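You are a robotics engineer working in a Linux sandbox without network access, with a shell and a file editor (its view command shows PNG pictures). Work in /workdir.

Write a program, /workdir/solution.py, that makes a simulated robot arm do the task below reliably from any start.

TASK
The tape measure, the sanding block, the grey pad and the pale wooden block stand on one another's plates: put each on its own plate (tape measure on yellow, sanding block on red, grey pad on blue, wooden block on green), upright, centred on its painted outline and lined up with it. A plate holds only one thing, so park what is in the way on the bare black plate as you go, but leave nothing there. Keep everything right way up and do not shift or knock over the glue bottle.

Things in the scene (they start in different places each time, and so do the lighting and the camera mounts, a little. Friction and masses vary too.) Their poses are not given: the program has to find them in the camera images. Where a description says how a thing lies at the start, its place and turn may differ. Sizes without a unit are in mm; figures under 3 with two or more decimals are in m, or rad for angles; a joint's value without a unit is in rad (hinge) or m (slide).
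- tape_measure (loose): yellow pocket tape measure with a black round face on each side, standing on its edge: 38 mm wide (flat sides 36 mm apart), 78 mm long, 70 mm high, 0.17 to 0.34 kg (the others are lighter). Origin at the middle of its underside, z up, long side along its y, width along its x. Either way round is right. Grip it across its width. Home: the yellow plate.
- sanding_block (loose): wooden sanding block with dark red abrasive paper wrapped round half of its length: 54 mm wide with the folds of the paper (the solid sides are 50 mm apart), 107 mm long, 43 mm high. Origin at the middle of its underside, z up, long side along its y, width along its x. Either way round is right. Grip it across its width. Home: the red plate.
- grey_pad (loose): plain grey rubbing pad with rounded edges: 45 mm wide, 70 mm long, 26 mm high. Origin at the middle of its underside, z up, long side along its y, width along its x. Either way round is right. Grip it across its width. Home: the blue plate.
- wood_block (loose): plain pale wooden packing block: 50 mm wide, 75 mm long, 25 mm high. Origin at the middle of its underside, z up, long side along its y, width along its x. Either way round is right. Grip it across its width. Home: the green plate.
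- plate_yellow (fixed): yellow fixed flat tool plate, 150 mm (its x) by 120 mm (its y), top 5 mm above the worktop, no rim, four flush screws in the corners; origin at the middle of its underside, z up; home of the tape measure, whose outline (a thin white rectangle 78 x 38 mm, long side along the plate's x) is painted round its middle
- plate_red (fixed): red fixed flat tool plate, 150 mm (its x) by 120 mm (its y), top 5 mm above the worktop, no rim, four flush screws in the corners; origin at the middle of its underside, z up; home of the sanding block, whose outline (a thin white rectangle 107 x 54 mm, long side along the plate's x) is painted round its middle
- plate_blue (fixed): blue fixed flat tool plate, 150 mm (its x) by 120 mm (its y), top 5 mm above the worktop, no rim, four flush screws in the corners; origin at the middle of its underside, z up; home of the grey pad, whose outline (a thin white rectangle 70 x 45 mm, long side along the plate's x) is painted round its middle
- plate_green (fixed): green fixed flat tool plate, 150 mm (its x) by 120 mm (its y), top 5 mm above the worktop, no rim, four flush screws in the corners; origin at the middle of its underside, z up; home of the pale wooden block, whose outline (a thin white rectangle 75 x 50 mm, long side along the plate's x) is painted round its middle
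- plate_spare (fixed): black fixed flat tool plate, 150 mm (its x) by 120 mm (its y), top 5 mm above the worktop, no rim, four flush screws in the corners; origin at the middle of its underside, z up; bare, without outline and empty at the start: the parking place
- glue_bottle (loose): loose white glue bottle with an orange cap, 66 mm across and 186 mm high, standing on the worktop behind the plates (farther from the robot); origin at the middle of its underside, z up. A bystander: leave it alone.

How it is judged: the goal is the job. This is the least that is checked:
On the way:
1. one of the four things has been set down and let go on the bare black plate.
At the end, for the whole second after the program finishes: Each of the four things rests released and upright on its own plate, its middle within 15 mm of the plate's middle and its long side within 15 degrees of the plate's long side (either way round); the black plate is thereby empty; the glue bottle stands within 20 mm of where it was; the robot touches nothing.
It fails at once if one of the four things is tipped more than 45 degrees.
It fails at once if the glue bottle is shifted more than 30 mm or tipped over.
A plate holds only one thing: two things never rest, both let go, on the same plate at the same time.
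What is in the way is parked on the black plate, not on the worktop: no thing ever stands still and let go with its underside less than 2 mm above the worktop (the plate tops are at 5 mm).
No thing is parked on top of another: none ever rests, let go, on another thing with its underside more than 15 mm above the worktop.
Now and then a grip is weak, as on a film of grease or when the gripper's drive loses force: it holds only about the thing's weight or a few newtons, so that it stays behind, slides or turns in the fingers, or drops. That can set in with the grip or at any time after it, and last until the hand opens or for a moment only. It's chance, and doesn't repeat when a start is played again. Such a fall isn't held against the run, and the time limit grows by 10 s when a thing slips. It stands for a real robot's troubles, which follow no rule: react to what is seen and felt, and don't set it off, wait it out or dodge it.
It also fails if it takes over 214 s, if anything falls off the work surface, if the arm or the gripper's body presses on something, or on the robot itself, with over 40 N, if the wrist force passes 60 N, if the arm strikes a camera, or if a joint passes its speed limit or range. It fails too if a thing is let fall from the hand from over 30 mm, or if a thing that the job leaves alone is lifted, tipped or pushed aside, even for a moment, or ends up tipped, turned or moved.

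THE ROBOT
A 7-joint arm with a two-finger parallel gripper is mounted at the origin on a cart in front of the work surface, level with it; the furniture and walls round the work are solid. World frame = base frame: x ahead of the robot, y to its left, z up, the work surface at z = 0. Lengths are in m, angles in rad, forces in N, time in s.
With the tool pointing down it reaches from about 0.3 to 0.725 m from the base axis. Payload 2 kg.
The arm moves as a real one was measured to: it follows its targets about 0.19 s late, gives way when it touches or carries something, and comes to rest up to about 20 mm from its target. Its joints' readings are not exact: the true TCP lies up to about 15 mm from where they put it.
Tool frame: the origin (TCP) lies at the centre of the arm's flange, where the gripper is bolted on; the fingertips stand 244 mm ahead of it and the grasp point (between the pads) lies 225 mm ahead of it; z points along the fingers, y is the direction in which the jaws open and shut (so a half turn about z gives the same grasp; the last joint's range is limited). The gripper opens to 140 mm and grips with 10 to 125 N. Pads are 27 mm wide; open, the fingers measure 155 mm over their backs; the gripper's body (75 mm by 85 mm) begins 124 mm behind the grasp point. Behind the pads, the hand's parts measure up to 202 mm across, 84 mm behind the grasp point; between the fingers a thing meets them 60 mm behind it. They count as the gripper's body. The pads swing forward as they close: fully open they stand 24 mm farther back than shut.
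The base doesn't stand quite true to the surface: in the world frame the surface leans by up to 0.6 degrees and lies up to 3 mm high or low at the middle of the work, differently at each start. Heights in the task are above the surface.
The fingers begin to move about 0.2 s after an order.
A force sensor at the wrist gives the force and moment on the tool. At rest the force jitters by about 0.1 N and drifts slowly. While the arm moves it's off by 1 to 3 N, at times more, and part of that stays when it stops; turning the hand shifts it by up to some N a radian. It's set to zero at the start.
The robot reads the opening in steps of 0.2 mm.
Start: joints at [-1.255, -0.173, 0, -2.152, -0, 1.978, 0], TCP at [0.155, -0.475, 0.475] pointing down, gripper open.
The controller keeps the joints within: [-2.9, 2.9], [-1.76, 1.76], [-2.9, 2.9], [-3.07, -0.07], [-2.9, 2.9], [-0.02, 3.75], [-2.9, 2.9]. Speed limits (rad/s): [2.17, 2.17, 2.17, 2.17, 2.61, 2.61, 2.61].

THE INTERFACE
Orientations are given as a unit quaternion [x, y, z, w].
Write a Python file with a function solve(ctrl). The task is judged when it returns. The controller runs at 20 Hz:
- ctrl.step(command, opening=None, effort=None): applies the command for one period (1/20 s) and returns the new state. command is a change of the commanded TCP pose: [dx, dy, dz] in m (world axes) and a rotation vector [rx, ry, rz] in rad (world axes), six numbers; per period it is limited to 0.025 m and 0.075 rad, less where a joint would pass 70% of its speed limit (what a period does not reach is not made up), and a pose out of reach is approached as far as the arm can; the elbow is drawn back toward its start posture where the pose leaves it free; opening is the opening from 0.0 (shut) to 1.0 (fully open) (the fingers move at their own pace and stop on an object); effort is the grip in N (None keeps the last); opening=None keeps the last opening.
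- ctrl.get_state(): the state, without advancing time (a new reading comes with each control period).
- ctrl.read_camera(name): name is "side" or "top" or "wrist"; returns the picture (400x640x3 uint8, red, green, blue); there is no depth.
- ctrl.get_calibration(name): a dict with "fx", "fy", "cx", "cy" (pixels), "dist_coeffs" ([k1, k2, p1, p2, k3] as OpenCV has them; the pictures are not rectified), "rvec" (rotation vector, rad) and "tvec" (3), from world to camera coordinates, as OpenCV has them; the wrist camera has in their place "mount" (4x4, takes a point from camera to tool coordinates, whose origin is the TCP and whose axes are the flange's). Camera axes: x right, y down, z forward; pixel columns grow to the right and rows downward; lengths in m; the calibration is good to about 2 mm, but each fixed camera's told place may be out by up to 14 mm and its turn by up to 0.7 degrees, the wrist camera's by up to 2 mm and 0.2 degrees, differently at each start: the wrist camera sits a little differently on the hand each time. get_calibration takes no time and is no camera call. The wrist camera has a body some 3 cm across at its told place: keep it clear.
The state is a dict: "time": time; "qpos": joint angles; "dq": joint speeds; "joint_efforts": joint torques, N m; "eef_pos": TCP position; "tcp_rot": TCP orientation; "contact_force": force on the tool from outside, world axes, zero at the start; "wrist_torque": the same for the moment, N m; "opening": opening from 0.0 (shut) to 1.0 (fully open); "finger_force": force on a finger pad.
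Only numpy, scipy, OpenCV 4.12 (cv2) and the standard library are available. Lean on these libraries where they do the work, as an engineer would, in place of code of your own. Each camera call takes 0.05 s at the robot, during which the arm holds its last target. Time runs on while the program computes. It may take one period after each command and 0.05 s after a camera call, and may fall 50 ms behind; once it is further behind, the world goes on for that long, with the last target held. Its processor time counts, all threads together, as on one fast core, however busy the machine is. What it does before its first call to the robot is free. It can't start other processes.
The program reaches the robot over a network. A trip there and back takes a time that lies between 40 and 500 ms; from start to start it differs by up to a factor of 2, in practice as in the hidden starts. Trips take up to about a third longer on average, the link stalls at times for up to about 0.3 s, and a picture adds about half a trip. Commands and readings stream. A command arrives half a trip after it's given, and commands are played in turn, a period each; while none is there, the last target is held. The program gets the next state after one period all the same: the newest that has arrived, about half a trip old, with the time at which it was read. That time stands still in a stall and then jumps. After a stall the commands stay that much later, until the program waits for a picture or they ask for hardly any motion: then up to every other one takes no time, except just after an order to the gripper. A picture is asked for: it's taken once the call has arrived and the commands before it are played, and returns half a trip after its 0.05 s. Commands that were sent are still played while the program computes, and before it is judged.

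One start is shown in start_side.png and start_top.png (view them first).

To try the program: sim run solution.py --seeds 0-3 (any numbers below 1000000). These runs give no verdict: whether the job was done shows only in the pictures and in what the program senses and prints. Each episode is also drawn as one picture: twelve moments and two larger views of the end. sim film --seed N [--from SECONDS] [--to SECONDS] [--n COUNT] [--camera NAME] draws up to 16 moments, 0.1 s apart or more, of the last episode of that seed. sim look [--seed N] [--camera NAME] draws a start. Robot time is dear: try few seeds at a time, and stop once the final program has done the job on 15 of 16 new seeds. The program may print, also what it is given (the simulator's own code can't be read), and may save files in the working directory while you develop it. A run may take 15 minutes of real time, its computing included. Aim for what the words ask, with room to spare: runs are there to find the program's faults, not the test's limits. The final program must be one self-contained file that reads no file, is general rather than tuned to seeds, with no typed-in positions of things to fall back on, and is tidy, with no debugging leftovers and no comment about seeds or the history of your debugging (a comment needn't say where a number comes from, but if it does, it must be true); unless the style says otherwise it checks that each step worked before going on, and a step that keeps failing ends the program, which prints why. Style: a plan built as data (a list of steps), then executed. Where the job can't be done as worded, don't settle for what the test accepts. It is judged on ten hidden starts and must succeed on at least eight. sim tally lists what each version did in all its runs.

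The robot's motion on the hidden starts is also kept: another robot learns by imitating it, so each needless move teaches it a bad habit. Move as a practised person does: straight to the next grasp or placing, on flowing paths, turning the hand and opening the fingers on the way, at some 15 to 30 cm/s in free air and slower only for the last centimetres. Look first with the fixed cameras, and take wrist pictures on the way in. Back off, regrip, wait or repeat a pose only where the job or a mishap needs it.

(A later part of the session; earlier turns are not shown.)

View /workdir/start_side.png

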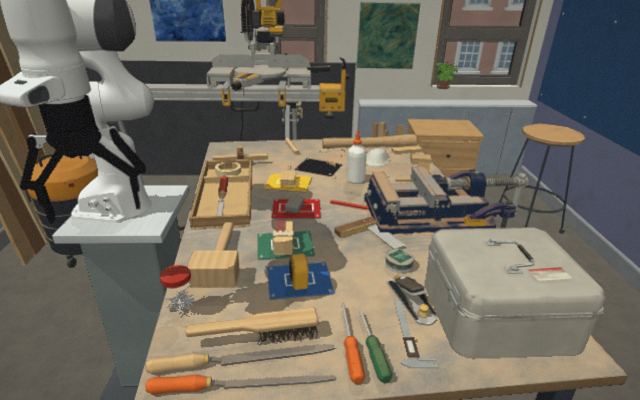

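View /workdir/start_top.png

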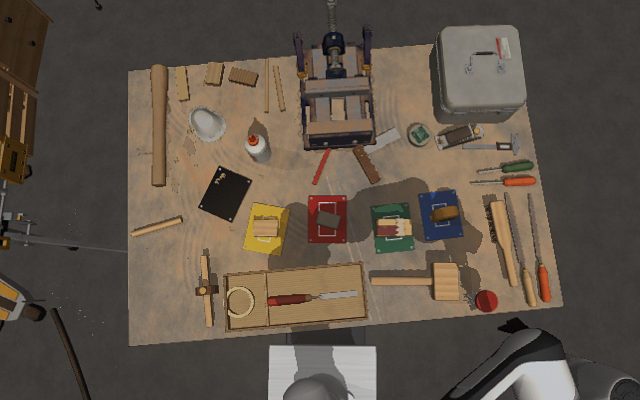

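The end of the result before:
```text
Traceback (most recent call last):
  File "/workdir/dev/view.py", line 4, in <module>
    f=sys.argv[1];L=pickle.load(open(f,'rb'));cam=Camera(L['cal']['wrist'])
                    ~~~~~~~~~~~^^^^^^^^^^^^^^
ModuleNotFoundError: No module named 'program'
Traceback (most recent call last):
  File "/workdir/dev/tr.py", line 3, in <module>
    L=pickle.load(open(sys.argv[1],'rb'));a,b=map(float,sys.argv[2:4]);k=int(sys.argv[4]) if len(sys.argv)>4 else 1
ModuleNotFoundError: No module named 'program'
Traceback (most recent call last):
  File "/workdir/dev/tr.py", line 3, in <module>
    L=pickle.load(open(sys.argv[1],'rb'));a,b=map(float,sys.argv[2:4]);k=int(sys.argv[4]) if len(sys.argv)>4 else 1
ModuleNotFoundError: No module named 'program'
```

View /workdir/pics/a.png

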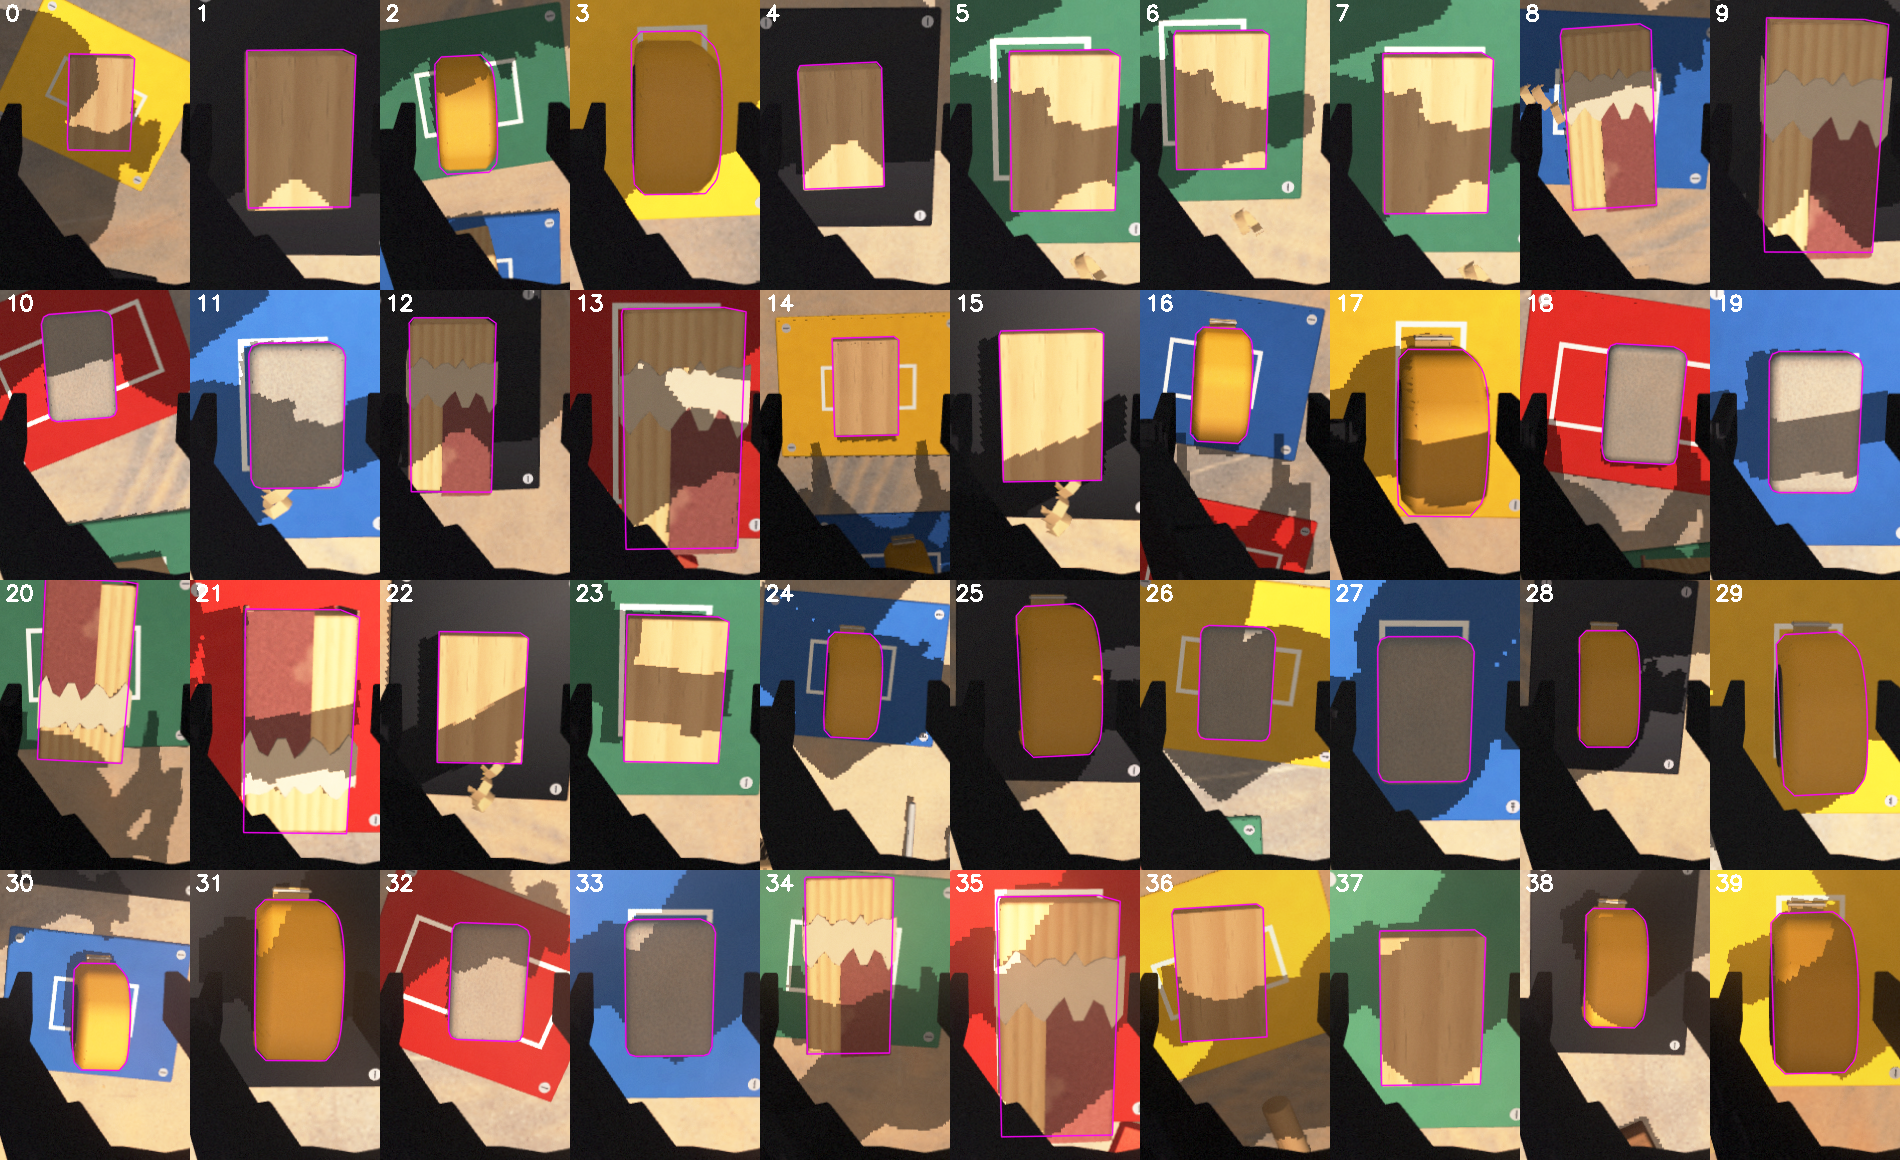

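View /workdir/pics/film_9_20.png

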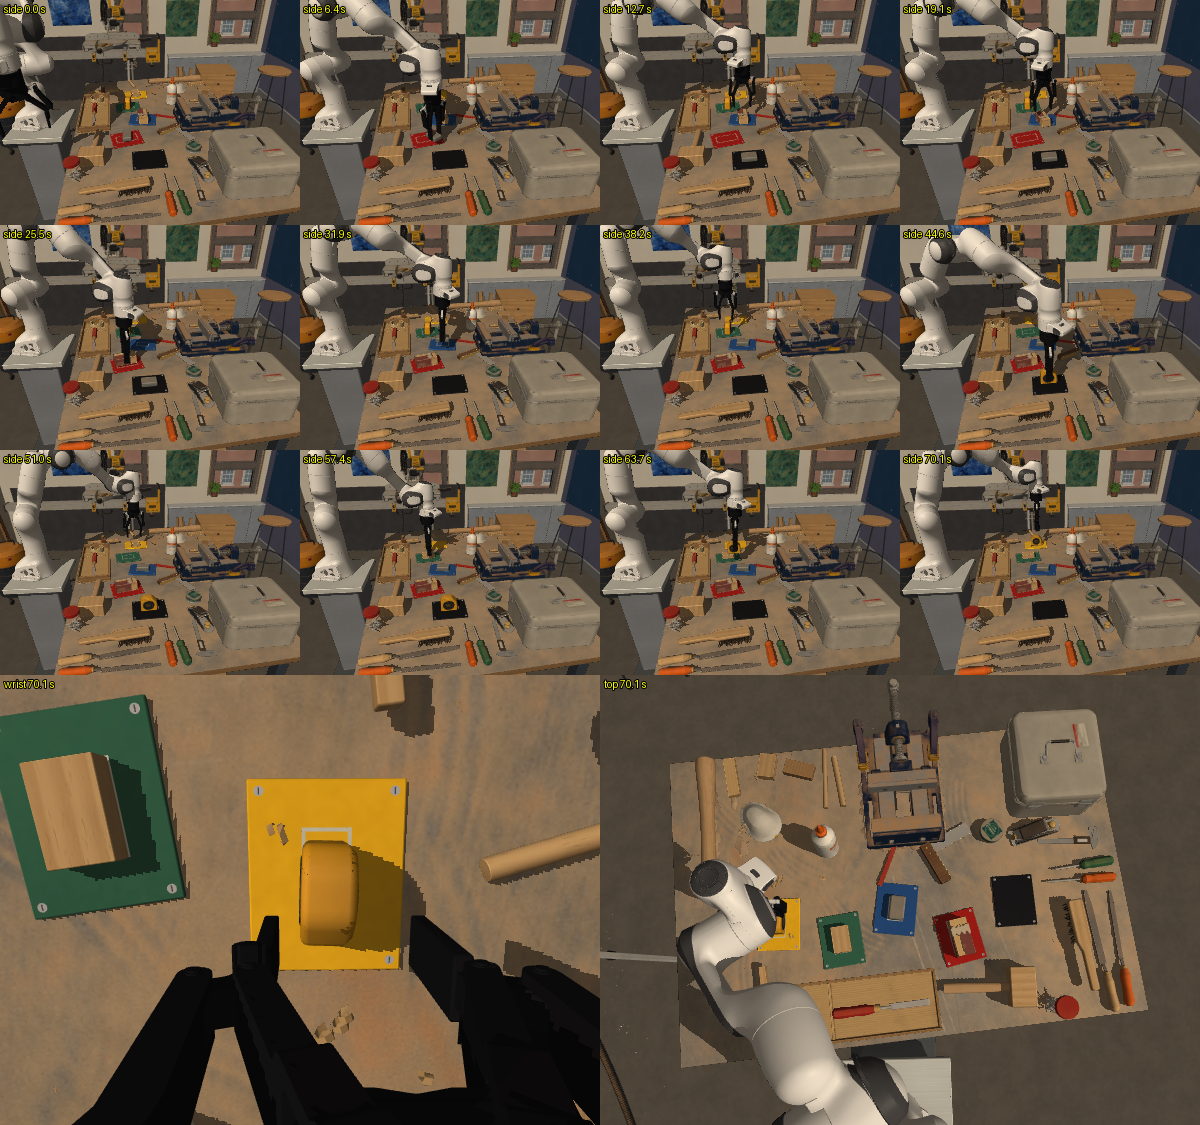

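```bash
cd /workdir; printf 'class Lost(Exception):pass\nclass Mishap(Exception):pass\n' > dev/program.py; sed -i "s/L\['msgs'\].append((t,a))/L['msgs'].append((t,str(a)))/" dev/rec.py; f=dev/data/r2200731_9.pkl; python3 dev/view.py $f; python3 dev/tr.py $f 3 18 3;python3 dev/tr.py $f 38 47 3
```

View /workdir/pics/a.png

```text
1 3.2 red            [ 490.1 -214.    14. ] 12.8 d [ 7.7 -2.5  9. ] [ 0.   0.  -1.4] q1.00 t0.046
1 3.2 grey pad       [ 491.7 -210.9   14. ] 0.8 d [-1.   0.9  0. ] [ 0.   0.  -0.3] q0.99 t0.004
2 7.6 grey pad       [ 591.4 -377.    50.9] -88.6 d [ 0.8 -3.6  0. ] [ 0.  0. -0.] q0.83 t0.004
2 7.6 grey pad       [ 590.6 -376.7   48.4] -88.6 d [ 0.5 -4.5 -2.5] [0.8 0.  0. ] q1.00 t0.044
2 7.6 black          [ 591.6 -376.8   15.4] 2.2 d [-4.6  3.3  1.3] [ 0.   0.  -1.4] q1.00 t0.012
3 10.2 black          [ 591.8 -375.7   15.1] 2.2 d [ 0.2  1.1 -0.2] [0.  0.  0.1] q1.00 t0.012
3 10.2 grey pad       [ 591.7 -376.5   15.1] -86.9 d [0.4 0.4 0. ] [0. 0. 1.] q1.00 t0.004
4 12.7 blue           [578.7 -25.9  12.9] -7.7 d [ 8.4 -0.5 -2.2] [ 0.   0.  -1.6] q0.81 t0.008
4 12.7 sanding block  [577.2 -30.3  12.9] 2.7 d [-2.7 -0.7  0. ] [ 0.   0.  -1.1] q0.92 t0.008
5 17.4 sanding block  [577.5 -59.3  12.9] 18.0 d [4.8 7.8 0. ] [0. 0. 3.] q0.89 t0.293
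6 19.3 blue           [579.9 -25.9  12.2] -7.5 d [ 1.1  0.1 -0.7] [0.  0.  0.1] q0.83 t0.008
6 19.3 sanding block  [578.3 -58.8  12.2] 18.1 d [ 0.2 -0.7  0. ] [0.  0.  0.2] q0.89 t0.008
7 24.0 sanding block  [ 500.6 -216.7   49.8] -78.9 d [ 0.2 -2.3  0. ] [-0.  0.  0.] q0.97 t0.002
7 24.0 red            [ 490.1 -208.7   11. ] 13.0 d [ 1.2  5.2 -3. ] [0.  0.  0.2] q1.00 t0.012
8 26.6 red            [ 490.6 -208.1   11.7] 13.1 d [0.6 0.5 0.7] [0.  0.  0.1] q0.90 t0.008
8 26.6 sanding block  [ 488.7 -206.9   11.7] -78.0 d [0.6 1.4 0. ] [ 0.   0.  -1.1] q0.67 t0.008
9 28.6 black          [ 592.6 -376.3   17.1] 2.1 d [ 0.8 -0.7  2. ] [ 0.   0.  -0.1] q1.00 t0.012
9 28.6 grey pad       [ 592.8 -377.8   17.1] -87.4 d [0.7 0.1 0. ] [ 0.   0.  -0.5] q1.00 t0.003
10 32.7 grey pad       [582.6 -22.8  53.6] 81.4 d [ 0.4 -1.2  0. ] [-0. -0.  0.] q1.00 t0.005
10 32.7 blue           [579.4 -25.7  11.3] -7.5 d [-0.5  0.1 -0.9] [ 0.  0. -0.] q1.00 t0.008
11 34.9 blue           [578.7 -23.1  11.7] -7.3 d [-1.   2.5  0.4] [0.  0.  0.2] q0.96 t0.015
11 34.9 grey pad       [580.3 -25.8  11.7] 81.6 d [2.2 1.6 0. ] [ 0.   0.  -0.5] q0.99 t0.004
12 37.5 green          [493.7 138.5   8.2] 8.1 d [ 2.2 -2.4 -3.2] [ 0.   0.  -1.4] q1.00 t0.012
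12 37.5 tape measure   [492.6 133.3   8.2] -5.5 d [-2.7 -0.3  0. ] [0.  0.  0.2] q0.61 t0.008
13 43.0 tape measure   [ 598.5 -375.9   49.4] -85.6 d [0.4 1.4 0. ] [ 0.  0. -0.] q0.66 t0.004
13 43.0 tape measure   [ 598.1 -375.3   37.8] -85.6 d [ -0.3   1.1 -11.6] [-4.9  0.   0. ] q0.91 t0.044
13 43.0 black          [ 593.7 -374.3   16.7] 1.8 d [ 1.2  2.  -0.4] [ 0.   0.  -0.3] q1.00 t0.012
14 46.7 black          [ 591.6 -375.5   15.1] 2.2 d [-2.1 -1.1 -1.6] [0.  0.  0.3] q1.00 t0.008
14 46.7 tape measure   [ 589.4 -371.4   15.1] -86.5 d [-0.8  3.4  0. ] [0.  0.  1.8] q0.83 t0.004
15 50.6 yellow         [547.9 318.4  11.5] -0.1 d [ 7.2 -1.1  5.4] [ 0.   0.  -1.4] q1.00 t0.012
15 50.6 wooden block   [541.8 317.7  11.5] 9.6 d [-2.7  0.   0. ] [ 0.   0.  -1.3] q0.98 t0.004
16 54.4 wooden block   [500.9 139.4  48.9] -79.5 d [0.2 3.6 0. ] [-0. -0.  0.] q1.00 t0.004
16 54.4 green          [493.  139.4   7.7] 7.7 d [-0.6  1.  -0.5] [ 0.   0.  -0.4] q1.00 t0.008
17 56.7 green          [492.4 140.7   8.3] 8.3 d [-0.4  1.3  0.6] [0.  0.  0.6] q1.00 t0.008
17 56.7 wooden block   [493.9 140.5   8.3] -81.2 d [0.2 3.5 0. ] [0.  0.  1.1] q1.00 t0.004
18 59.9 black          [ 593.8 -374.    16.4] 2.3 d [2.3 1.4 1.3] [0.  0.  0.1] q1.00 t0.008
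18 59.9 tape measure   [ 591.6 -371.1   16.4] -87.1 d [ 1.2 -0.   0. ] [ 0.   0.  -0.6] q0.78 t0.004
19 65.2 tape measure   [535.7 312.1  48.6] 89.5 d [ 0.6 -2.  -0. ] [-0.  0. -0.] q0.76 t0.004
19 65.2 tape measure   [536.4 313.6  36.4] 89.5 d [ -1.1  -1.2 -12.3] [-1.3  0.  -0. ] q0.82 t0.044
19 65.2 yellow         [546.6 318.   11.7] -0.4 d [-1.4 -0.4  0.1] [ 0.   0.  -0.4] q1.00 t0.008
20 67.7 yellow         [543.5 320.2  11.9] -0.4 d [-3.1  2.2  0.2] [0. 0. 0.] q1.00 t0.016
20 67.7 tape measure   [544.  318.   11.9] 88.4 d [ 2.6 -2.4  0. ] [ 0.   0.  -0.4] q0.88 t0.008
PIC
3.48 [ 488.1 -211.0  163.1  -89.0] err [-6.5  6.9  1.1 -0.9] est [-8.8  3.5 -1.0  0.6  0.3  1.1] F [0.8 0.2 0.4] 77.1 0.0
3.63 [ 491.7 -210.9  152.5  -89.2] err [-9.0  4.2 11.9 -0.3] est [-8.5  4.0 -1.1  0.6  0.3  1.0] F [0.8 0.2 0.4] 77.1 0.0
3.77 [ 491.7 -210.9  131.6  -89.2] err [-5.3  1.6 32.4 -0.1] est [-8.7  4.4 -1.2  0.6  0.3  1.0] F [0.8 0.2 1.3] 77.1 0.0
3.92 [ 491.7 -210.9  106.7  -89.2] err [-0.6  0.5 49.6 -0.1] est [-8.5  4.5 -1.4  0.6  0.3  0.9] F [0.8 0.3 1.3] 77.1 0.0
4.07 [ 491.7 -210.9   81.7  -89.2] err [ 3.5 -1.0 59.4 -0.1] est [-8.1  4.3 -1.4  0.6  0.2  0.9] F [1.5 0.4 1.3] 77.1 0.0
4.21 [ 491.7 -210.9   58.6  -89.2] err [ 5.3 -2.3 59.5 -0.0] est [-6.5  3.6 -1.5  0.6  0.2  0.9] F [ 1.3 -0.4  0.5] 77.1 0.0
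4.38 [ 491.7 -210.9   44.2  -89.2] err [ 4.8 -2.4 43.9 -0.1] est [-5.3  3.0 -1.5  0.6  0.2  0.9] F [0.6 0.1 0.2] 77.1 0.0
4.53 [ 491.7 -210.9   40.1  -89.2] err [ 3.3 -1.5 23.5 -0.1] est [-4.7  2.7 -1.5  0.7  0.2  0.9] F [1.3 1.3 0.2] 77.1 0.0
4.67 [ 491.7 -210.9   40.0  -89.2] err [ 1.8 -0.3  6.5 -0.1] est [-4.5  2.7 -1.5  0.7  0.3  0.9] F [ 0.8  0.4 -0.7] 77.1 0.0
4.83 [ 491.7 -210.9   40.0  -89.2] err [ 1.6  0.1  0.0 -0.1] est [-4.4  2.7 -1.5  0.7  0.3  0.8] F [ 0.9  0.4 -0.3] 77.1 0.0
4.97 [ 491.7 -210.9   40.0  -89.2] err [ 2.2 -0.5 -0.2 -0.0] est [-4.4  2.7 -1.5  0.7  0.3  0.8] F [0.8 0.3 0.3] 77.1 0.0
5.12 [ 491.7 -210.9   40.0  -89.2] err [ 2.3 -0.9 -0.4  0.0] est [-4.4  2.7 -1.5  0.7  0.3  0.8] F [0.9 0.2 0.1] 65.0 0.0
5.28 [ 491.7 -210.9   40.3  -89.2] err [ 3.1 -1.7  0.2  0.0] est [-4.0  2.5 -1.5  0.7  0.3  0.9] F [ 1.2 -0.3  0.3] 42.0 39.4
5.42 [ 492.0 -211.4   48.0  -88.9] err [ 2.2 -1.4 -7.9 -0.3] est [-3.0  2.0 -1.4  0.7  0.3  0.9] F [0.4 0.6 0.3] 42.0 39.5
5.58 [ 496.1 -218.0   66.5  -85.2] err [ -1.9   5.0 -26.5  -3.8] est [-2.6  1.5 -1.4  0.7  0.4  0.9] F [0.7 0.6 2.1] 42.0 39.6
5.72 [ 505.8 -233.7   78.8  -76.6] err [-11.1  20.2 -37.4 -12.4] est [-2.1  1.0 -1.5  0.7  0.4  0.9] F [ 0.2  0.7 -1.1] 42.0 39.4
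5.88 [ 517.9 -253.1   80.0  -66.0] err [-18.7  34.3 -27.9 -20.5] est [-1.0  0.2 -1.6  0.6  0.4  1.0] F [ 0.1  1.1 -1.0] 42.0 39.4
6.02 [ 530.0 -272.6   80.0  -55.3] err [-23.2  42.0 -12.0 -24.4] est [-0.4 -0.4 -1.6  0.5  0.3  1.0] F [-0.0  0.1 -1.1] 42.0 39.4
6.17 [ 542.1 -292.1   80.0  -44.6] err [-27.3  45.3   0.8 -25.4] est [-0.4 -0.5 -1.7  0.3  0.2  1.0] F [0.2 0.7 0.9] 42.0 39.4
6.32 [ 554.1 -311.6   80.0  -33.9] err [-30.5  47.2   4.7 -25.8] est [-0.4 -0.5 -1.1  0.2  0.1  1.0] F [-0.9  0.8  0.3] 42.0 39.4
6.47 [ 566.2 -331.0   80.0  -23.2] err [-31.2  46.9   3.2 -25.4] est [-0.4 -0.5  0.3  0.0  0.0  1.0] F [-1.1 -0.8 -0.8] 42.0 39.4
6.61 [ 578.3 -350.5   80.0  -12.5] err [-32.7  49.5   1.2 -26.7] est [-0.4 -0.5  0.5 -0.1 -0.1  1.0] F [-1.0 -0.4 -0.3] 42.0 39.4
6.78 [ 589.3 -368.3   80.0   -2.7] err [-30.3  46.0  -1.0 -24.6] est [-0.4 -0.5 -0.1 -0.1 -0.2  1.0] F [-1.6  0.1 -0.6] 42.0 39.4
6.92 [ 595.4 -378.0   80.0    2.6] err [-25.0  38.1  -1.7 -19.9] est [-0.4 -0.5 -0.5 -0.2 -0.3  1.0] F [-1.6 -1.0 -0.9] 42.0 39.4
7.08 [ 596.5 -379.8   80.0    3.6] err [-14.1  21.4  -1.8 -10.8] est [-0.4 -0.5 -0.8 -0.2 -0.3  1.0] F [-1.3 -1.3 -0.8] 42.0 39.4
7.22 [ 596.5 -379.8   80.0    3.6] err [-5.8  9.3 -2.7 -5.1] est [-0.4 -0.5 -1.3 -0.2 -0.4  1.0] F [-0.8 -2.0 -0.4] 42.0 39.4
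7.38 [ 596.5 -379.8   80.0    3.6] err [-1.5  5.0 -4.0 -3.0] est [-0.5 -0.3 -2.2 -0.2 -0.4  1.0] F [-1.5 -1.9 -0.7] 42.0 39.4
PIC
7.88 [ 597.5 -376.5   77.4    2.3] err [-1.0 -0.1  0.7 -0.9] est [-0.6  2.7 -4.3 -0.0 -0.8 -0.9] F [-1.5 -1.4 -0.6] 42.0 39.4
8.03 [ 597.6 -376.0   66.2    2.2] err [-1.5 -0.4 12.5  0.0] est [-0.6  2.8 -4.2 -0.0 -0.8 -0.9] F [-1.6 -1.4 -0.5] 42.0 39.4
8.18 [ 597.6 -376.0   54.9    2.2] err [-1.1 -0.3 23.2  0.2] est [-0.8  3.5 -4.4 -0.0 -0.8 -1.2] F [-1.3 -1.5  0.2] 42.0 39.5
8.32 [ 597.6 -376.0   52.3    2.2] err [-3.1  1.4 18.7  0.3] est [-1.3  3.5 -4.4  0.0 -0.8 -1.1] F [-1.7 -1.3  0.4] 42.0 39.5
8.48 [ 597.6 -376.0   50.8    2.2] err [-6.6  2.9  8.1  0.3] est [-2.8  4.1 -4.4  0.0 -0.7 -1.0] F [-1.3 -2.0 -0.7] 42.0 39.5
8.63 [ 597.6 -376.0   49.3    2.2] err [-7.6  2.2  2.9  0.3] est [-4.8  4.9 -4.4  0.1 -0.6 -0.9] F [-1.7 -1.6 -0.8] 42.0 39.5
8.78 [ 597.6 -376.0   47.8    2.2] err [-6.9  0.8  3.5  0.3] est [-6.4  5.0 -4.4  0.1 -0.4 -0.9] F [-1.7 -1.8 -0.6] 42.0 39.5
8.94 [ 597.6 -376.0   46.3    2.2] err [-4.7 -0.1  5.3  0.2] est [-7.5  4.9 -4.1  0.2 -0.3 -0.8] F [-1.9 -1.8 -0.1] 42.0 39.5
9.08 [ 597.6 -376.0   44.8    2.2] err [-3.0 -0.3  5.8  0.1] est [-8.2  4.8 -3.4  0.2 -0.2 -0.8] F [-1.4 -1.7 -0.3] 42.0 39.5
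9.22 [ 597.6 -376.0   40.3    2.2] err [-1.8 -0.1  8.4 -0.0] est [-8.3  4.8 -3.1  0.2 -0.1 -0.8] F [-1.7 -1.3 -0.3] 42.0 39.5
9.38 [ 597.6 -376.0   35.8    2.2] err [-0.8 -0.2 10.4 -0.0] est [-8.3  4.8 -3.1  0.2 -0.1 -0.8] F [-1.5 -1.8  0.5] 42.0 39.5
9.53 [ 597.6 -376.0   34.3    2.2] err [-0.1 -0.5 10.4 -0.1] est [-8.3  4.8 -3.1  0.2 -0.1 -0.8] F [-1.9 -1.1  3.5] 42.0 39.8
9.68 [ 597.6 -376.0   42.6    2.2] err [-0.1 -0.5  1.9 -0.1] est [-8.3  4.8 -3.1  0.2 -0.1 -0.8] F [-2.6 -0.7  5.6] 42.0 39.9
9.83 [ 597.6 -376.0   42.6    2.2] err [ 0.3 -0.6  2.2 -0.1] est [-8.3  4.8 -3.1  0.2 -0.1 -0.8] F [-1.4 -1.6  0.5] 42.0 39.5
PIC
10.22 [ 597.6 -376.0   42.8    2.2] err [ 0.1 -0.7  1.7 -0.1] est [-8.3  4.7 -2.9  0.2 -0.1 -0.8] F [-1.4 -1.6  0.4] 77.1 0.0
10.38 [ 597.6 -376.0   50.2    2.2] err [ 0.1 -0.6 -5.7 -0.0] est [-8.3  4.5 -2.3  0.2  0.0 -0.8] F [-1.7 -1.7  0.4] 77.1 0.0
10.52 [ 597.2 -374.9   72.4    1.9] err [  0.8  -1.8 -27.8   0.3] est [-8.2  4.4 -1.9  0.2  0.1 -0.8] F [-1.6 -1.7  0.2] 77.1 0.0
10.68 [ 592.0 -362.0   97.6   -1.6] err [  8.6 -16.0 -50.3   3.7] est [-7.9  4.2 -1.7  0.2  0.2 -0.8] F [-1.8 -1.2 -0.8] 77.1 0.0
10.82 [ 580.8 -331.0  110.0   -9.8] err [ 25.9 -49.6 -51.3  11.7] est [-6.1  3.1 -1.8  0.1  0.2 -0.9] F [-1.4 -1.9 -1.1] 77.1 0.0
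10.98 [ 569.4 -291.8  111.1  -19.9] err [ 40.4 -82.6 -27.5  19.6] est [-4.2  2.1 -1.8  0.1  0.1 -0.8] F [-1.0 -3.3 -0.2] 77.1 0.0
11.12 [ 560.8 -251.7  111.1  -30.1] err [ 45.1 -98.9  -8.8  23.3] est [-4.0  2.0 -1.8  0.0 -0.0 -0.8] F [-1.7 -3.2  1.3] 77.1 0.0
11.28 [ 555.4 -211.0  111.1  -40.3] err [ 37.3 -93.4  -1.7  23.9] est [-4.0  2.0 -1.9  0.0 -0.1 -0.8] F [-1.9 -0.8  1.3] 77.1 0.0
11.43 [ 553.3 -170.1  111.1  -50.5] err [ 29.2 -91.5  -2.2  24.8] est [-4.0  2.0 -2.3  0.1 -0.0 -0.8] F [-1.2 -1.4  0.1] 77.1 0.0
11.58 [ 554.5 -129.0  111.1  -60.7] err [ 18.7 -87.2  -4.0  24.2] est [-4.0  2.0 -3.3  0.1  0.1 -0.8] F [-0.6 -0.8  0.7] 81.9 0.0
11.73 [559.0 -88.3 111.1 -70.9] err [  8.7 -87.0  -3.9  24.1] est [-3.9  2.0 -4.3  0.1  0.2 -0.8] F [-1.1 -0.6 -0.2] 82.1 0.0
11.88 [565.8 -51.6 111.1 -80.2] err [ -0.1 -83.2  -2.5  23.1] est [-3.9  2.0 -5.0  0.1  0.3 -0.8] F [-0.2  0.4  0.3] 82.1 0.0
12.03 [570.7 -31.7 111.1 -85.3] err [ -3.4 -63.2  -0.8  18.4] est [-3.9  2.0 -5.1  0.0  0.4 -0.8] F [-0.3 -0.6  0.8] 82.1 0.0
12.18 [571.6 -28.1 111.1 -86.2] err [ -0.3 -29.6   0.3  10.4] est [-3.9  2.0 -5.0  0.0  0.5 -0.8] F [-0.0  1.0 -0.6] 82.1 0.0
12.32 [571.6 -28.1 111.1 -86.2] err [ 2.2 -6.0  0.5  5.1] est [-3.9  2.0 -4.8  0.0  0.5 -0.8] F [0.1 1.5 0.1] 82.1 0.0
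12.48 [571.6 -28.1 111.1 -86.2] err [2.9 0.2 0.6 2.9] est [-3.9  2.0 -4.7  0.0  0.6 -0.8] F [ 0.0  0.3 -0.6] 82.1 0.0
PIC
12.88 [575.4 -29.6 109.1 -86.9] err [-0.3 -0.3  2.8  2.9] est [-0.9  0.6 -4.1 -0.0  1.0  1.1] F [ 0.2  0.3 -0.1] 82.1 0.0
13.03 [577.2 -30.3  97.7 -87.3] err [-1.4  0.4 13.6  2.3] est [-0.7  0.4 -4.1 -0.0  1.0  1.1] F [0.3 0.7 0.1] 82.1 0.0
13.18 [577.2 -30.3  77.0 -87.3] err [-1.2 -0.4 32.6  0.9] est [-0.1  0.1 -4.3 -0.1  1.0  1.0] F [0.4 0.6 0.3] 82.1 0.0
13.33 [577.2 -30.3  56.4 -87.3] err [-1.7 -1.5 47.7  0.4] est [-0.3 -0.2 -4.2 -0.1  1.0  1.1] F [0.2 0.1 1.3] 82.1 0.0
13.48 [577.2 -30.3  45.0 -87.3] err [-2.9 -1.4 43.2  0.3] est [-1.2 -0.5 -4.2 -0.1  1.0  1.2] F [0.9 0.1 1.2] 82.1 0.0
13.63 [577.2 -30.3  42.9 -87.3] err [-4.1 -1.0 23.1  0.2] est [-2.0 -0.8 -4.1 -0.1  0.9  1.2] F [0.5 0.5 0.0] 82.1 0.0
13.78 [577.2 -30.3  42.9 -87.3] err [-4.3 -0.8  6.3  0.0] est [-3.1 -1.0 -4.1 -0.1  0.9  1.3] F [ 0.8 -0.1 -0.6] 82.1 0.0
13.93 [577.2 -30.3  42.9 -87.3] err [-4.4 -0.8  0.7  0.0] est [-4.1 -1.1 -4.1 -0.1  0.9  1.3] F [ 0.3  0.3 -0.6] 82.1 0.0
14.08 [577.2 -30.3  42.9 -87.3] err [-3.8 -0.6  0.7 -0.0] est [-5.1 -1.3 -3.9 -0.1  0.9  1.3] F [ 0.5  0.2 -0.2] 82.1 0.0
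14.23 [577.2 -30.3  42.9 -87.3] err [-3.6 -0.3  0.8 -0.0] est [-5.1 -1.3 -3.9 -0.1  0.9  1.3] F [ 0.4  0.3 -0.2] 82.1 0.0
14.38 [577.2 -30.3  42.9 -87.3] err [-3.4 -0.1  0.9  0.0] est [-5.1 -1.3 -3.9 -0.1  0.9  1.3] F [ 0.7  0.5 -0.0] 82.1 0.0
14.53 [577.2 -30.3  42.9 -87.3] err [-3.3 -0.1  0.9  0.0] est [-5.1 -1.3 -3.9 -0.1  0.9  1.3] F [2.4 0.7 0.4] 55.4 0.3
14.68 [577.2 -30.3  43.2 -87.3] err [-1.2 -0.3  2.4 -0.0] est [-5.2 -1.4 -3.5 -0.1  0.9  1.3] F [ 0.7  0.2 -0.7] 48.3 41.5
14.83 [577.0 -30.9  51.1 -87.0] err [-1.2  0.2 -6.1 -0.3] est [-5.7 -1.5 -2.7 -0.1  0.9  1.3] F [ 0.2  0.3 -0.7] 48.3 41.5
14.98 [573.8 -37.6  70.1 -83.4] err [  1.8   6.8 -25.4  -3.9] est [-6.0 -1.6 -2.4 -0.1  0.9  1.3] F [ 0.3  0.2 -1.0] 48.3 41.5
15.12 [566.3 -53.4  82.7 -74.7] err [ 10.6  22.5 -37.0 -12.6] est [-6.3 -1.7 -2.4 -0.1  0.9  1.3] F [-0.3  0.1 -1.6] 48.3 41.5
15.28 [557.0 -73.0  84.0 -64.1] err [ 23.9  39.7 -29.8 -21.2] est [-5.5 -1.5 -2.5 -0.1  0.8  1.2] F [ 1.1  1.1 -2.2] 48.3 42.0
15.43 [547.7 -92.6  84.0 -53.3] err [ 32.5  48.3 -14.6 -24.8] est [-5.0 -1.3 -2.6 -0.1  0.7  1.2] F [0.9 1.3 0.1] 49.5 8.1
15.58 [ 538.3 -112.3   84.0  -42.6] err [ 37.4  45.0  -4.0 -25.2] est [-4.9 -1.3 -2.7 -0.1  0.6  1.2] F [ 0.2 -0.3  0.8] 21.7 0.0
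15.72 [ 532.7 -124.1   84.0  -36.2] err [ 33.3  34.2  -2.8 -21.8] est [-4.7 -1.2 -3.5 -0.2  0.4  1.2] F [-0.5 -0.1 -0.4] 0.0 0.0
15.88 [ 532.1 -125.4   84.2  -35.5] err [ 22.0  13.7  -4.4 -11.7] est [-4.6 -1.3 -4.4 -0.2  0.3  1.2] F [-0.8 -0.0 -0.0] 0.0 0.0
16.03 [ 532.1 -125.4   90.6  -35.5] err [ 14.8  -0.2 -10.7  -5.0] est [-4.5 -1.3 -5.5 -0.3  0.3  1.2] F [-1.2 -0.9 -0.1] 0.0 0.0
16.18 [ 533.2 -124.7  112.0  -35.5] err [ 12.3  -3.9 -30.8  -2.9] est [-3.7 -1.4 -6.3 -0.3  0.2  1.1] F [-0.9  0.6 -0.6] 0.0 0.0
16.32 [ 545.6 -116.8  143.5  -35.5] err [ -0.8 -11.6 -58.4  -2.3] est [ 0.2 -2.4 -6.6 -0.4  0.1  0.7] F [-1.2 -0.6 -0.9] 0.0 0.0
16.48 [572.4 -99.6 174.9 -35.5] err [-30.7 -28.1 -73.1  -2.1] est [ 2.7 -3.0 -6.6 -0.4  0.1  0.1] F [-1.6 -1.2 -1.2] 0.0 0.0
16.63 [599.2 -82.4 196.4 -35.5] err [-52.3 -40.3 -63.0  -1.5] est [ 3.1 -3.3 -6.6 -0.5  0.0 -0.2] F [-1.3 -0.7 -0.8] 0.0 0.0
16.77 [611.6 -74.5 202.8 -35.5] err [-47.5 -33.2 -33.8   0.1] est [ 3.1 -3.4 -6.6 -0.5 -0.0 -0.3] F [-1.2 -0.4 -0.1] 24.4 0.0
16.93 [612.7 -73.8 202.9 -35.5] err [-25.6 -12.0  -1.4   1.2] est [ 3.1 -3.4 -6.6 -0.5 -0.1  0.0] F [-0.3 -0.8  2.3] 64.1 0.0
17.08 [612.7 -73.8 202.9 -35.5] err [-10.5   0.6   9.3   1.6] est [ 3.1 -3.4 -6.6 -0.6 -0.3  0.4] F [-0.6  1.0  1.4] 82.1 0.0
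PIC
17.82 [612.6 -73.8 202.9 -35.5] err [-3.2  1.6  2.2  0.9] est [-0.3 -1.9 -5.7 -0.6 -0.8  1.3] F [-1.0 -0.4  0.2] 82.1 0.0
17.98 [610.8 -73.0 202.0 -37.5] err [-1.4  0.8  3.1  2.8] est [-1.6 -1.3 -4.8 -0.6 -0.9  1.6] F [-1.0 -0.3  0.1] 82.1 0.0
38.14 [492.6 133.3  68.9  84.5] err [-7.0 -2.4 54.8 -0.1] est [ 6.3  0.6 -7.4 -0.2 -0.2 -0.8] F [ 0.2 -3.0  1.2] 67.9 0.0
38.28 [492.6 133.3  54.4  84.5] err [-9.7 -2.1 53.7 -0.0] est [ 3.7 -0.1 -7.3 -0.3 -0.1 -0.8] F [ 0.1 -3.6  0.9] 67.9 0.0
38.44 [492.6 133.3  50.3  84.5] err [-11.1  -0.9  32.9   0.0] est [ 1.1 -0.3 -7.3 -0.3 -0.0 -0.8] F [ 0.4 -3.6 -0.2] 67.9 0.0
38.59 [492.6 133.3  50.2  84.5] err [-10.3   0.3  13.8  -0.1] est [-1.3 -0.2 -7.3 -0.3  0.1 -0.8] F [ 0.4 -3.6 -1.1] 67.9 0.0
38.74 [492.6 133.3  50.2  84.5] err [-9.4  0.3  4.8 -0.1] est [-3.4 -0.0 -7.2 -0.2  0.2 -0.8] F [-0.2 -3.7 -0.6] 67.9 0.0
38.89 [492.6 133.3  50.2  84.5] err [-8.1  0.1  4.2 -0.2] est [-5.3 -0.0 -6.6 -0.2  0.3 -0.9] F [-0.2 -3.8 -0.1] 67.9 0.0
39.04 [492.6 133.3  50.2  84.5] err [-6.4  0.2  5.2 -0.2] est [-6.8 -0.0 -5.1 -0.1  0.4 -0.9] F [-0.5 -3.8 -0.2] 67.9 0.0
39.19 [492.6 133.3  50.2  84.5] err [-4.9  0.3  5.9 -0.2] est [-7.8  0.1 -3.8 -0.1  0.4 -1.0] F [-0.3 -4.2  0.4] 67.9 0.0
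39.34 [492.6 133.3  50.2  84.5] err [-3.9  0.4  5.6 -0.2] est [-8.7  0.2 -2.5 -0.0  0.5 -1.0] F [-0.2 -4.4 -0.1] 67.9 0.0
39.49 [492.6 133.3  50.2  84.5] err [-3.0  0.6  4.2 -0.2] est [-8.7  0.2 -2.5 -0.0  0.5 -1.0] F [-0.1 -4.1 -0.1] 67.9 0.0
39.64 [492.6 133.3  50.2  84.5] err [-2.3  0.7  2.7 -0.3] est [-8.7  0.2 -2.5 -0.0  0.5 -1.0] F [-0.5 -3.6 -0.0] 67.9 0.0
39.79 [492.6 133.3  50.2  84.5] err [-2.0  0.6  2.0 -0.3] est [-8.7  0.2 -2.5 -0.0  0.5 -1.0] F [-0.5 -3.5 -0.0] 41.5 0.0
39.94 [492.6 133.3  51.1  84.5] err [-0.6  0.9  1.3 -0.2] est [-8.9  0.5 -1.7 -0.0  0.5 -1.1] F [-3.0 -3.4 12.5] 34.9 42.0
40.09 [492.6 133.1  61.7  84.5] err [-0.4  1.3 -9.2 -0.2] est [-9.0  0.8 -1.2  0.0  0.6 -1.1] F [-0.1 -3.2  1.1] 34.9 40.5
40.24 [494.2 125.2  85.7  83.2] err [ -1.8   9.2 -33.2   1.1] est [-9.0  1.0 -0.8  0.1  0.6 -1.2] F [-0.2 -3.4 -0.8] 34.9 40.4
40.39 [499.4  98.6 112.4  78.9] err [ -4.7  35.7 -58.3   5.4] est [-8.9  1.2 -0.7  0.1  0.6 -1.2] F [-0.4 -3.0 -3.0] 34.9 40.3
40.54 [507.0  59.6 127.8  72.6] err [ -6.3  69.1 -61.6  11.0] est [-7.7  1.4 -0.8  0.2  0.6 -1.2] F [ 0.1 -1.6 -3.8] 34.9 40.3
40.68 [514.9  19.3 130.7  66.1] err [ -6.5  89.0 -40.6  15.3] est [-7.4  1.4 -0.8  0.2  0.6 -1.2] F [-0.2 -1.3 -1.5] 34.9 40.3
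40.83 [522.8 -20.9 130.7  59.6] err [ -5.7  90.7 -16.4  16.8] est [-7.4  1.4 -0.9  0.2  0.5 -1.2] F [-0.8 -3.5 -1.0] 34.9 40.3
40.99 [530.7 -61.1 130.7  53.1] err [-7.1 83.6 -6.3 16.6] est [-7.4  1.4 -0.9  0.2  0.4 -1.2] F [-0.5 -2.9 -2.7] 34.9 40.3
41.13 [ 538.6 -101.4  130.7   46.6] err [-12.3  83.9  -4.7  17.0] est [-7.4  1.4 -1.8  0.2  0.3 -1.2] F [-1.6 -4.3 -0.9] 34.9 40.3
41.29 [ 546.5 -141.6  130.7   40.1] err [-15.5  82.3  -3.7  16.8] est [-7.4  1.4 -3.1  0.2  0.2 -1.2] F [-1.9 -3.7 -2.0] 34.9 40.3
41.43 [ 554.4 -181.9  130.7   33.6] err [-17.1  85.8  -2.9  17.2] est [-7.4  1.4 -3.6  0.1  0.1 -1.1] F [-0.8 -2.6 -1.4] 34.9 40.3
41.58 [ 562.3 -222.1  130.7   27.1] err [-17.6  86.7  -1.6  17.1] est [-7.4  1.4 -3.9  0.1 -0.0 -1.1] F [-1.3 -2.1 -2.2] 34.9 40.3
41.74 [ 570.2 -262.3  130.7   20.6] err [-17.7  85.1  -0.4  16.8] est [-7.4  1.4 -4.1  0.0 -0.1 -1.1] F [-1.3 -2.3 -1.6] 34.9 40.3
41.89 [ 578.1 -302.6  130.5   14.1] err [-18.4  85.8   0.4  16.7] est [-7.4  1.4 -4.0 -0.0 -0.2 -1.1] F [-1.4 -3.2 -0.7] 34.9 40.3
42.03 [ 585.8 -341.6  122.9    7.7] err [-19.2  87.6   8.3  16.9] est [-7.4  1.4 -3.9 -0.1 -0.3 -1.1] F [-1.4 -2.0 -2.0] 34.9 40.3
42.19 [ 591.0 -368.2  106.9    3.4] err [-16.7  72.7  24.1  14.2] est [-7.4  1.4 -3.7 -0.1 -0.3 -1.1] F [-1.7 -2.3 -1.0] 34.9 40.3
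42.23 [ 592.6 -376.1   99.4    2.2] err [-16.5  71.8  31.3  14.1] est [-7.4  1.4 -3.7 -0.1 -0.4 -1.1] F [-1.7 -1.7 -1.5] 34.9 40.3
42.49 [ 592.6 -376.3   99.1    2.1] err [-5.9 12.4 12.6  5.2] est [-7.4  1.4 -3.7 -0.2 -0.4 -1.1] F [-1.7 -4.0 -1.7] 34.9 40.3
42.64 [ 592.6 -376.3   99.1    2.1] err [-3.1 -0.0 -1.0  3.3] est [-7.4  1.4 -3.7 -0.3 -0.4 -1.0] F [-1.9 -2.3 -2.0] 34.9 40.3
PIC
43.20 [ 591.7 -375.5   97.9    2.0] err [ 7.1 -0.3 -2.9  2.2] est [-2.6  2.2 -7.9 -0.4 -0.4  1.0] F [-1.7 -2.0 -1.7] 34.9 40.3
43.35 [ 590.8 -374.6   88.8    1.8] err [ 7.6 -1.5  6.2  2.0] est [-2.1  2.0 -7.9 -0.4 -0.4  1.0] F [-1.9 -1.7 -2.0] 34.9 40.3
43.50 [ 590.8 -374.6   82.4    1.8] err [ 6.5 -2.8 12.4  0.7] est [-0.7  1.7 -8.9 -0.4 -0.4  1.2] F [-1.4 -1.8 -1.7] 34.9 40.3
43.65 [ 590.8 -374.6   81.2    1.8] err [ 5.3 -1.5 11.3  0.1] est [ 0.8  1.1 -9.3 -0.4 -0.4  1.2] F [-1.7 -2.1 -1.0] 34.9 40.3
43.80 [ 590.8 -374.6   79.7    1.8] err [ 2.1  0.7  8.1 -0.1] est [ 1.3  1.2 -9.0 -0.3 -0.4  1.2] F [-1.1 -1.4 -2.1] 34.9 40.3
43.95 [ 590.8 -374.6   75.2    1.8] err [-0.2  1.8  9.8 -0.2] est [ 1.1  1.8 -8.7 -0.2 -0.4  1.1] F [-1.6 -1.3 -1.7] 34.9 40.3
44.10 [ 590.8 -374.6   70.7    1.8] err [-1.5  2.4 12.6 -0.2] est [ 1.0  2.0 -8.4 -0.2 -0.4  1.1] F [-1.3 -1.6 -1.2] 34.9 40.3
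44.25 [ 590.8 -374.6   66.2    1.8] err [-2.1  2.5 14.3 -0.2] est [ 1.0  2.0 -8.4 -0.2 -0.4  1.1] F [-1.2 -1.9 -1.5] 34.9 40.3
44.41 [ 590.8 -374.6   64.7    1.8] err [-2.5  2.6 11.5 -0.1] est [ 1.0  2.0 -8.4 -0.2 -0.4  1.1] F [-1.4 -2.0 -1.5] 34.9 40.3
44.55 [ 590.8 -374.6   63.2    1.8] err [-2.7  2.7  8.7 -0.1] est [ 1.0  2.0 -8.4 -0.2 -0.4  1.1] F [-1.7 -1.8 -1.6] 34.9 40.3
44.69 [ 590.8 -374.6   61.7    1.8] err [-2.8  2.7  7.4 -0.1] est [ 1.0  2.0 -8.4 -0.2 -0.4  1.1] F [-1.6 -1.5 -1.8] 34.9 40.3
44.85 [ 590.8 -374.6   60.2    1.8] err [-2.7  2.7  7.6 -0.1] est [ 1.0  2.0 -8.4 -0.2 -0.4  1.1] F [-1.5 -1.7 -1.4] 34.9 40.3
45.00 [ 590.8 -374.6   58.7    1.8] err [-2.6  2.6  8.1 -0.1] est [ 1.0  2.0 -8.4 -0.2 -0.4  1.1] F [-1.8 -1.8 -1.3] 34.9 40.3
45.15 [ 590.8 -374.6   57.2    1.8] err [-2.7  2.6  8.3 -0.1] est [ 1.0  2.0 -8.4 -0.2 -0.4  1.1] F [-1.7 -1.9 -1.1] 34.9 40.3
45.29 [ 590.8 -374.6   55.7    1.8] err [-2.7  2.6  8.3 -0.1] est [ 1.0  2.0 -8.4 -0.2 -0.4  1.1] F [-1.7 -1.9 -0.9] 34.9 40.3
45.45 [ 590.8 -374.6   54.2    1.8] err [-2.7  2.6  8.2 -0.2] est [ 1.0  2.0 -8.4 -0.2 -0.4  1.1] F [-1.5 -1.7 -1.5] 34.9 40.3
45.60 [ 590.8 -374.6   52.7    1.8] err [-2.7  2.6  8.1 -0.2] est [ 1.0  2.0 -8.4 -0.2 -0.4  1.1] F [-1.4 -1.6 -1.7] 34.9 40.3
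45.73 [ 590.8 -374.6   51.2    1.8] err [-2.5  2.5  9.1 -0.2] est [ 1.0  2.0 -8.4 -0.2 -0.4  1.1] F [-1.7 -1.5  0.2] 34.9 40.5
45.90 [ 590.8 -374.6   49.7    1.8] err [-2.2  2.3 10.5 -0.2] est [ 1.0  2.0 -8.4 -0.2 -0.4  1.1] F [-1.4 -1.4  0.5] 34.9 40.5
46.05 [ 590.8 -374.6   48.2    1.8] err [-2.0  2.2 12.0 -0.2] est [ 1.0  2.0 -8.4 -0.2 -0.4  1.1] F [-1.6 -1.4  1.0] 34.9 40.5
46.19 [ 590.8 -374.6   58.1    1.8] err [-1.8  2.0  1.9 -0.2] est [ 1.0  2.0 -8.4 -0.2 -0.4  1.1] F [-1.9 -1.3  1.9] 34.9 40.6
46.36 [ 590.8 -374.6   58.1    1.8] err [-1.7  2.0  2.0 -0.2] est [ 1.0  2.0 -8.4 -0.2 -0.4  1.1] F [-1.7 -1.5  0.7] 34.9 40.6
PIC
46.74 [ 590.8 -374.6   58.3    1.8] err [-1.8  2.0  1.6 -0.2] est [ 0.7  2.3 -8.1 -0.1 -0.4  1.1] F [-1.5 -1.8  0.4] 67.9 0.0
46.88 [ 590.8 -374.6   64.4    1.8] err [-1.8  1.9 -4.5 -0.2] est [ 0.1  3.0 -7.5 -0.0 -0.3  1.1] F [-1.7 -1.7  0.1] 67.9 0.0
```

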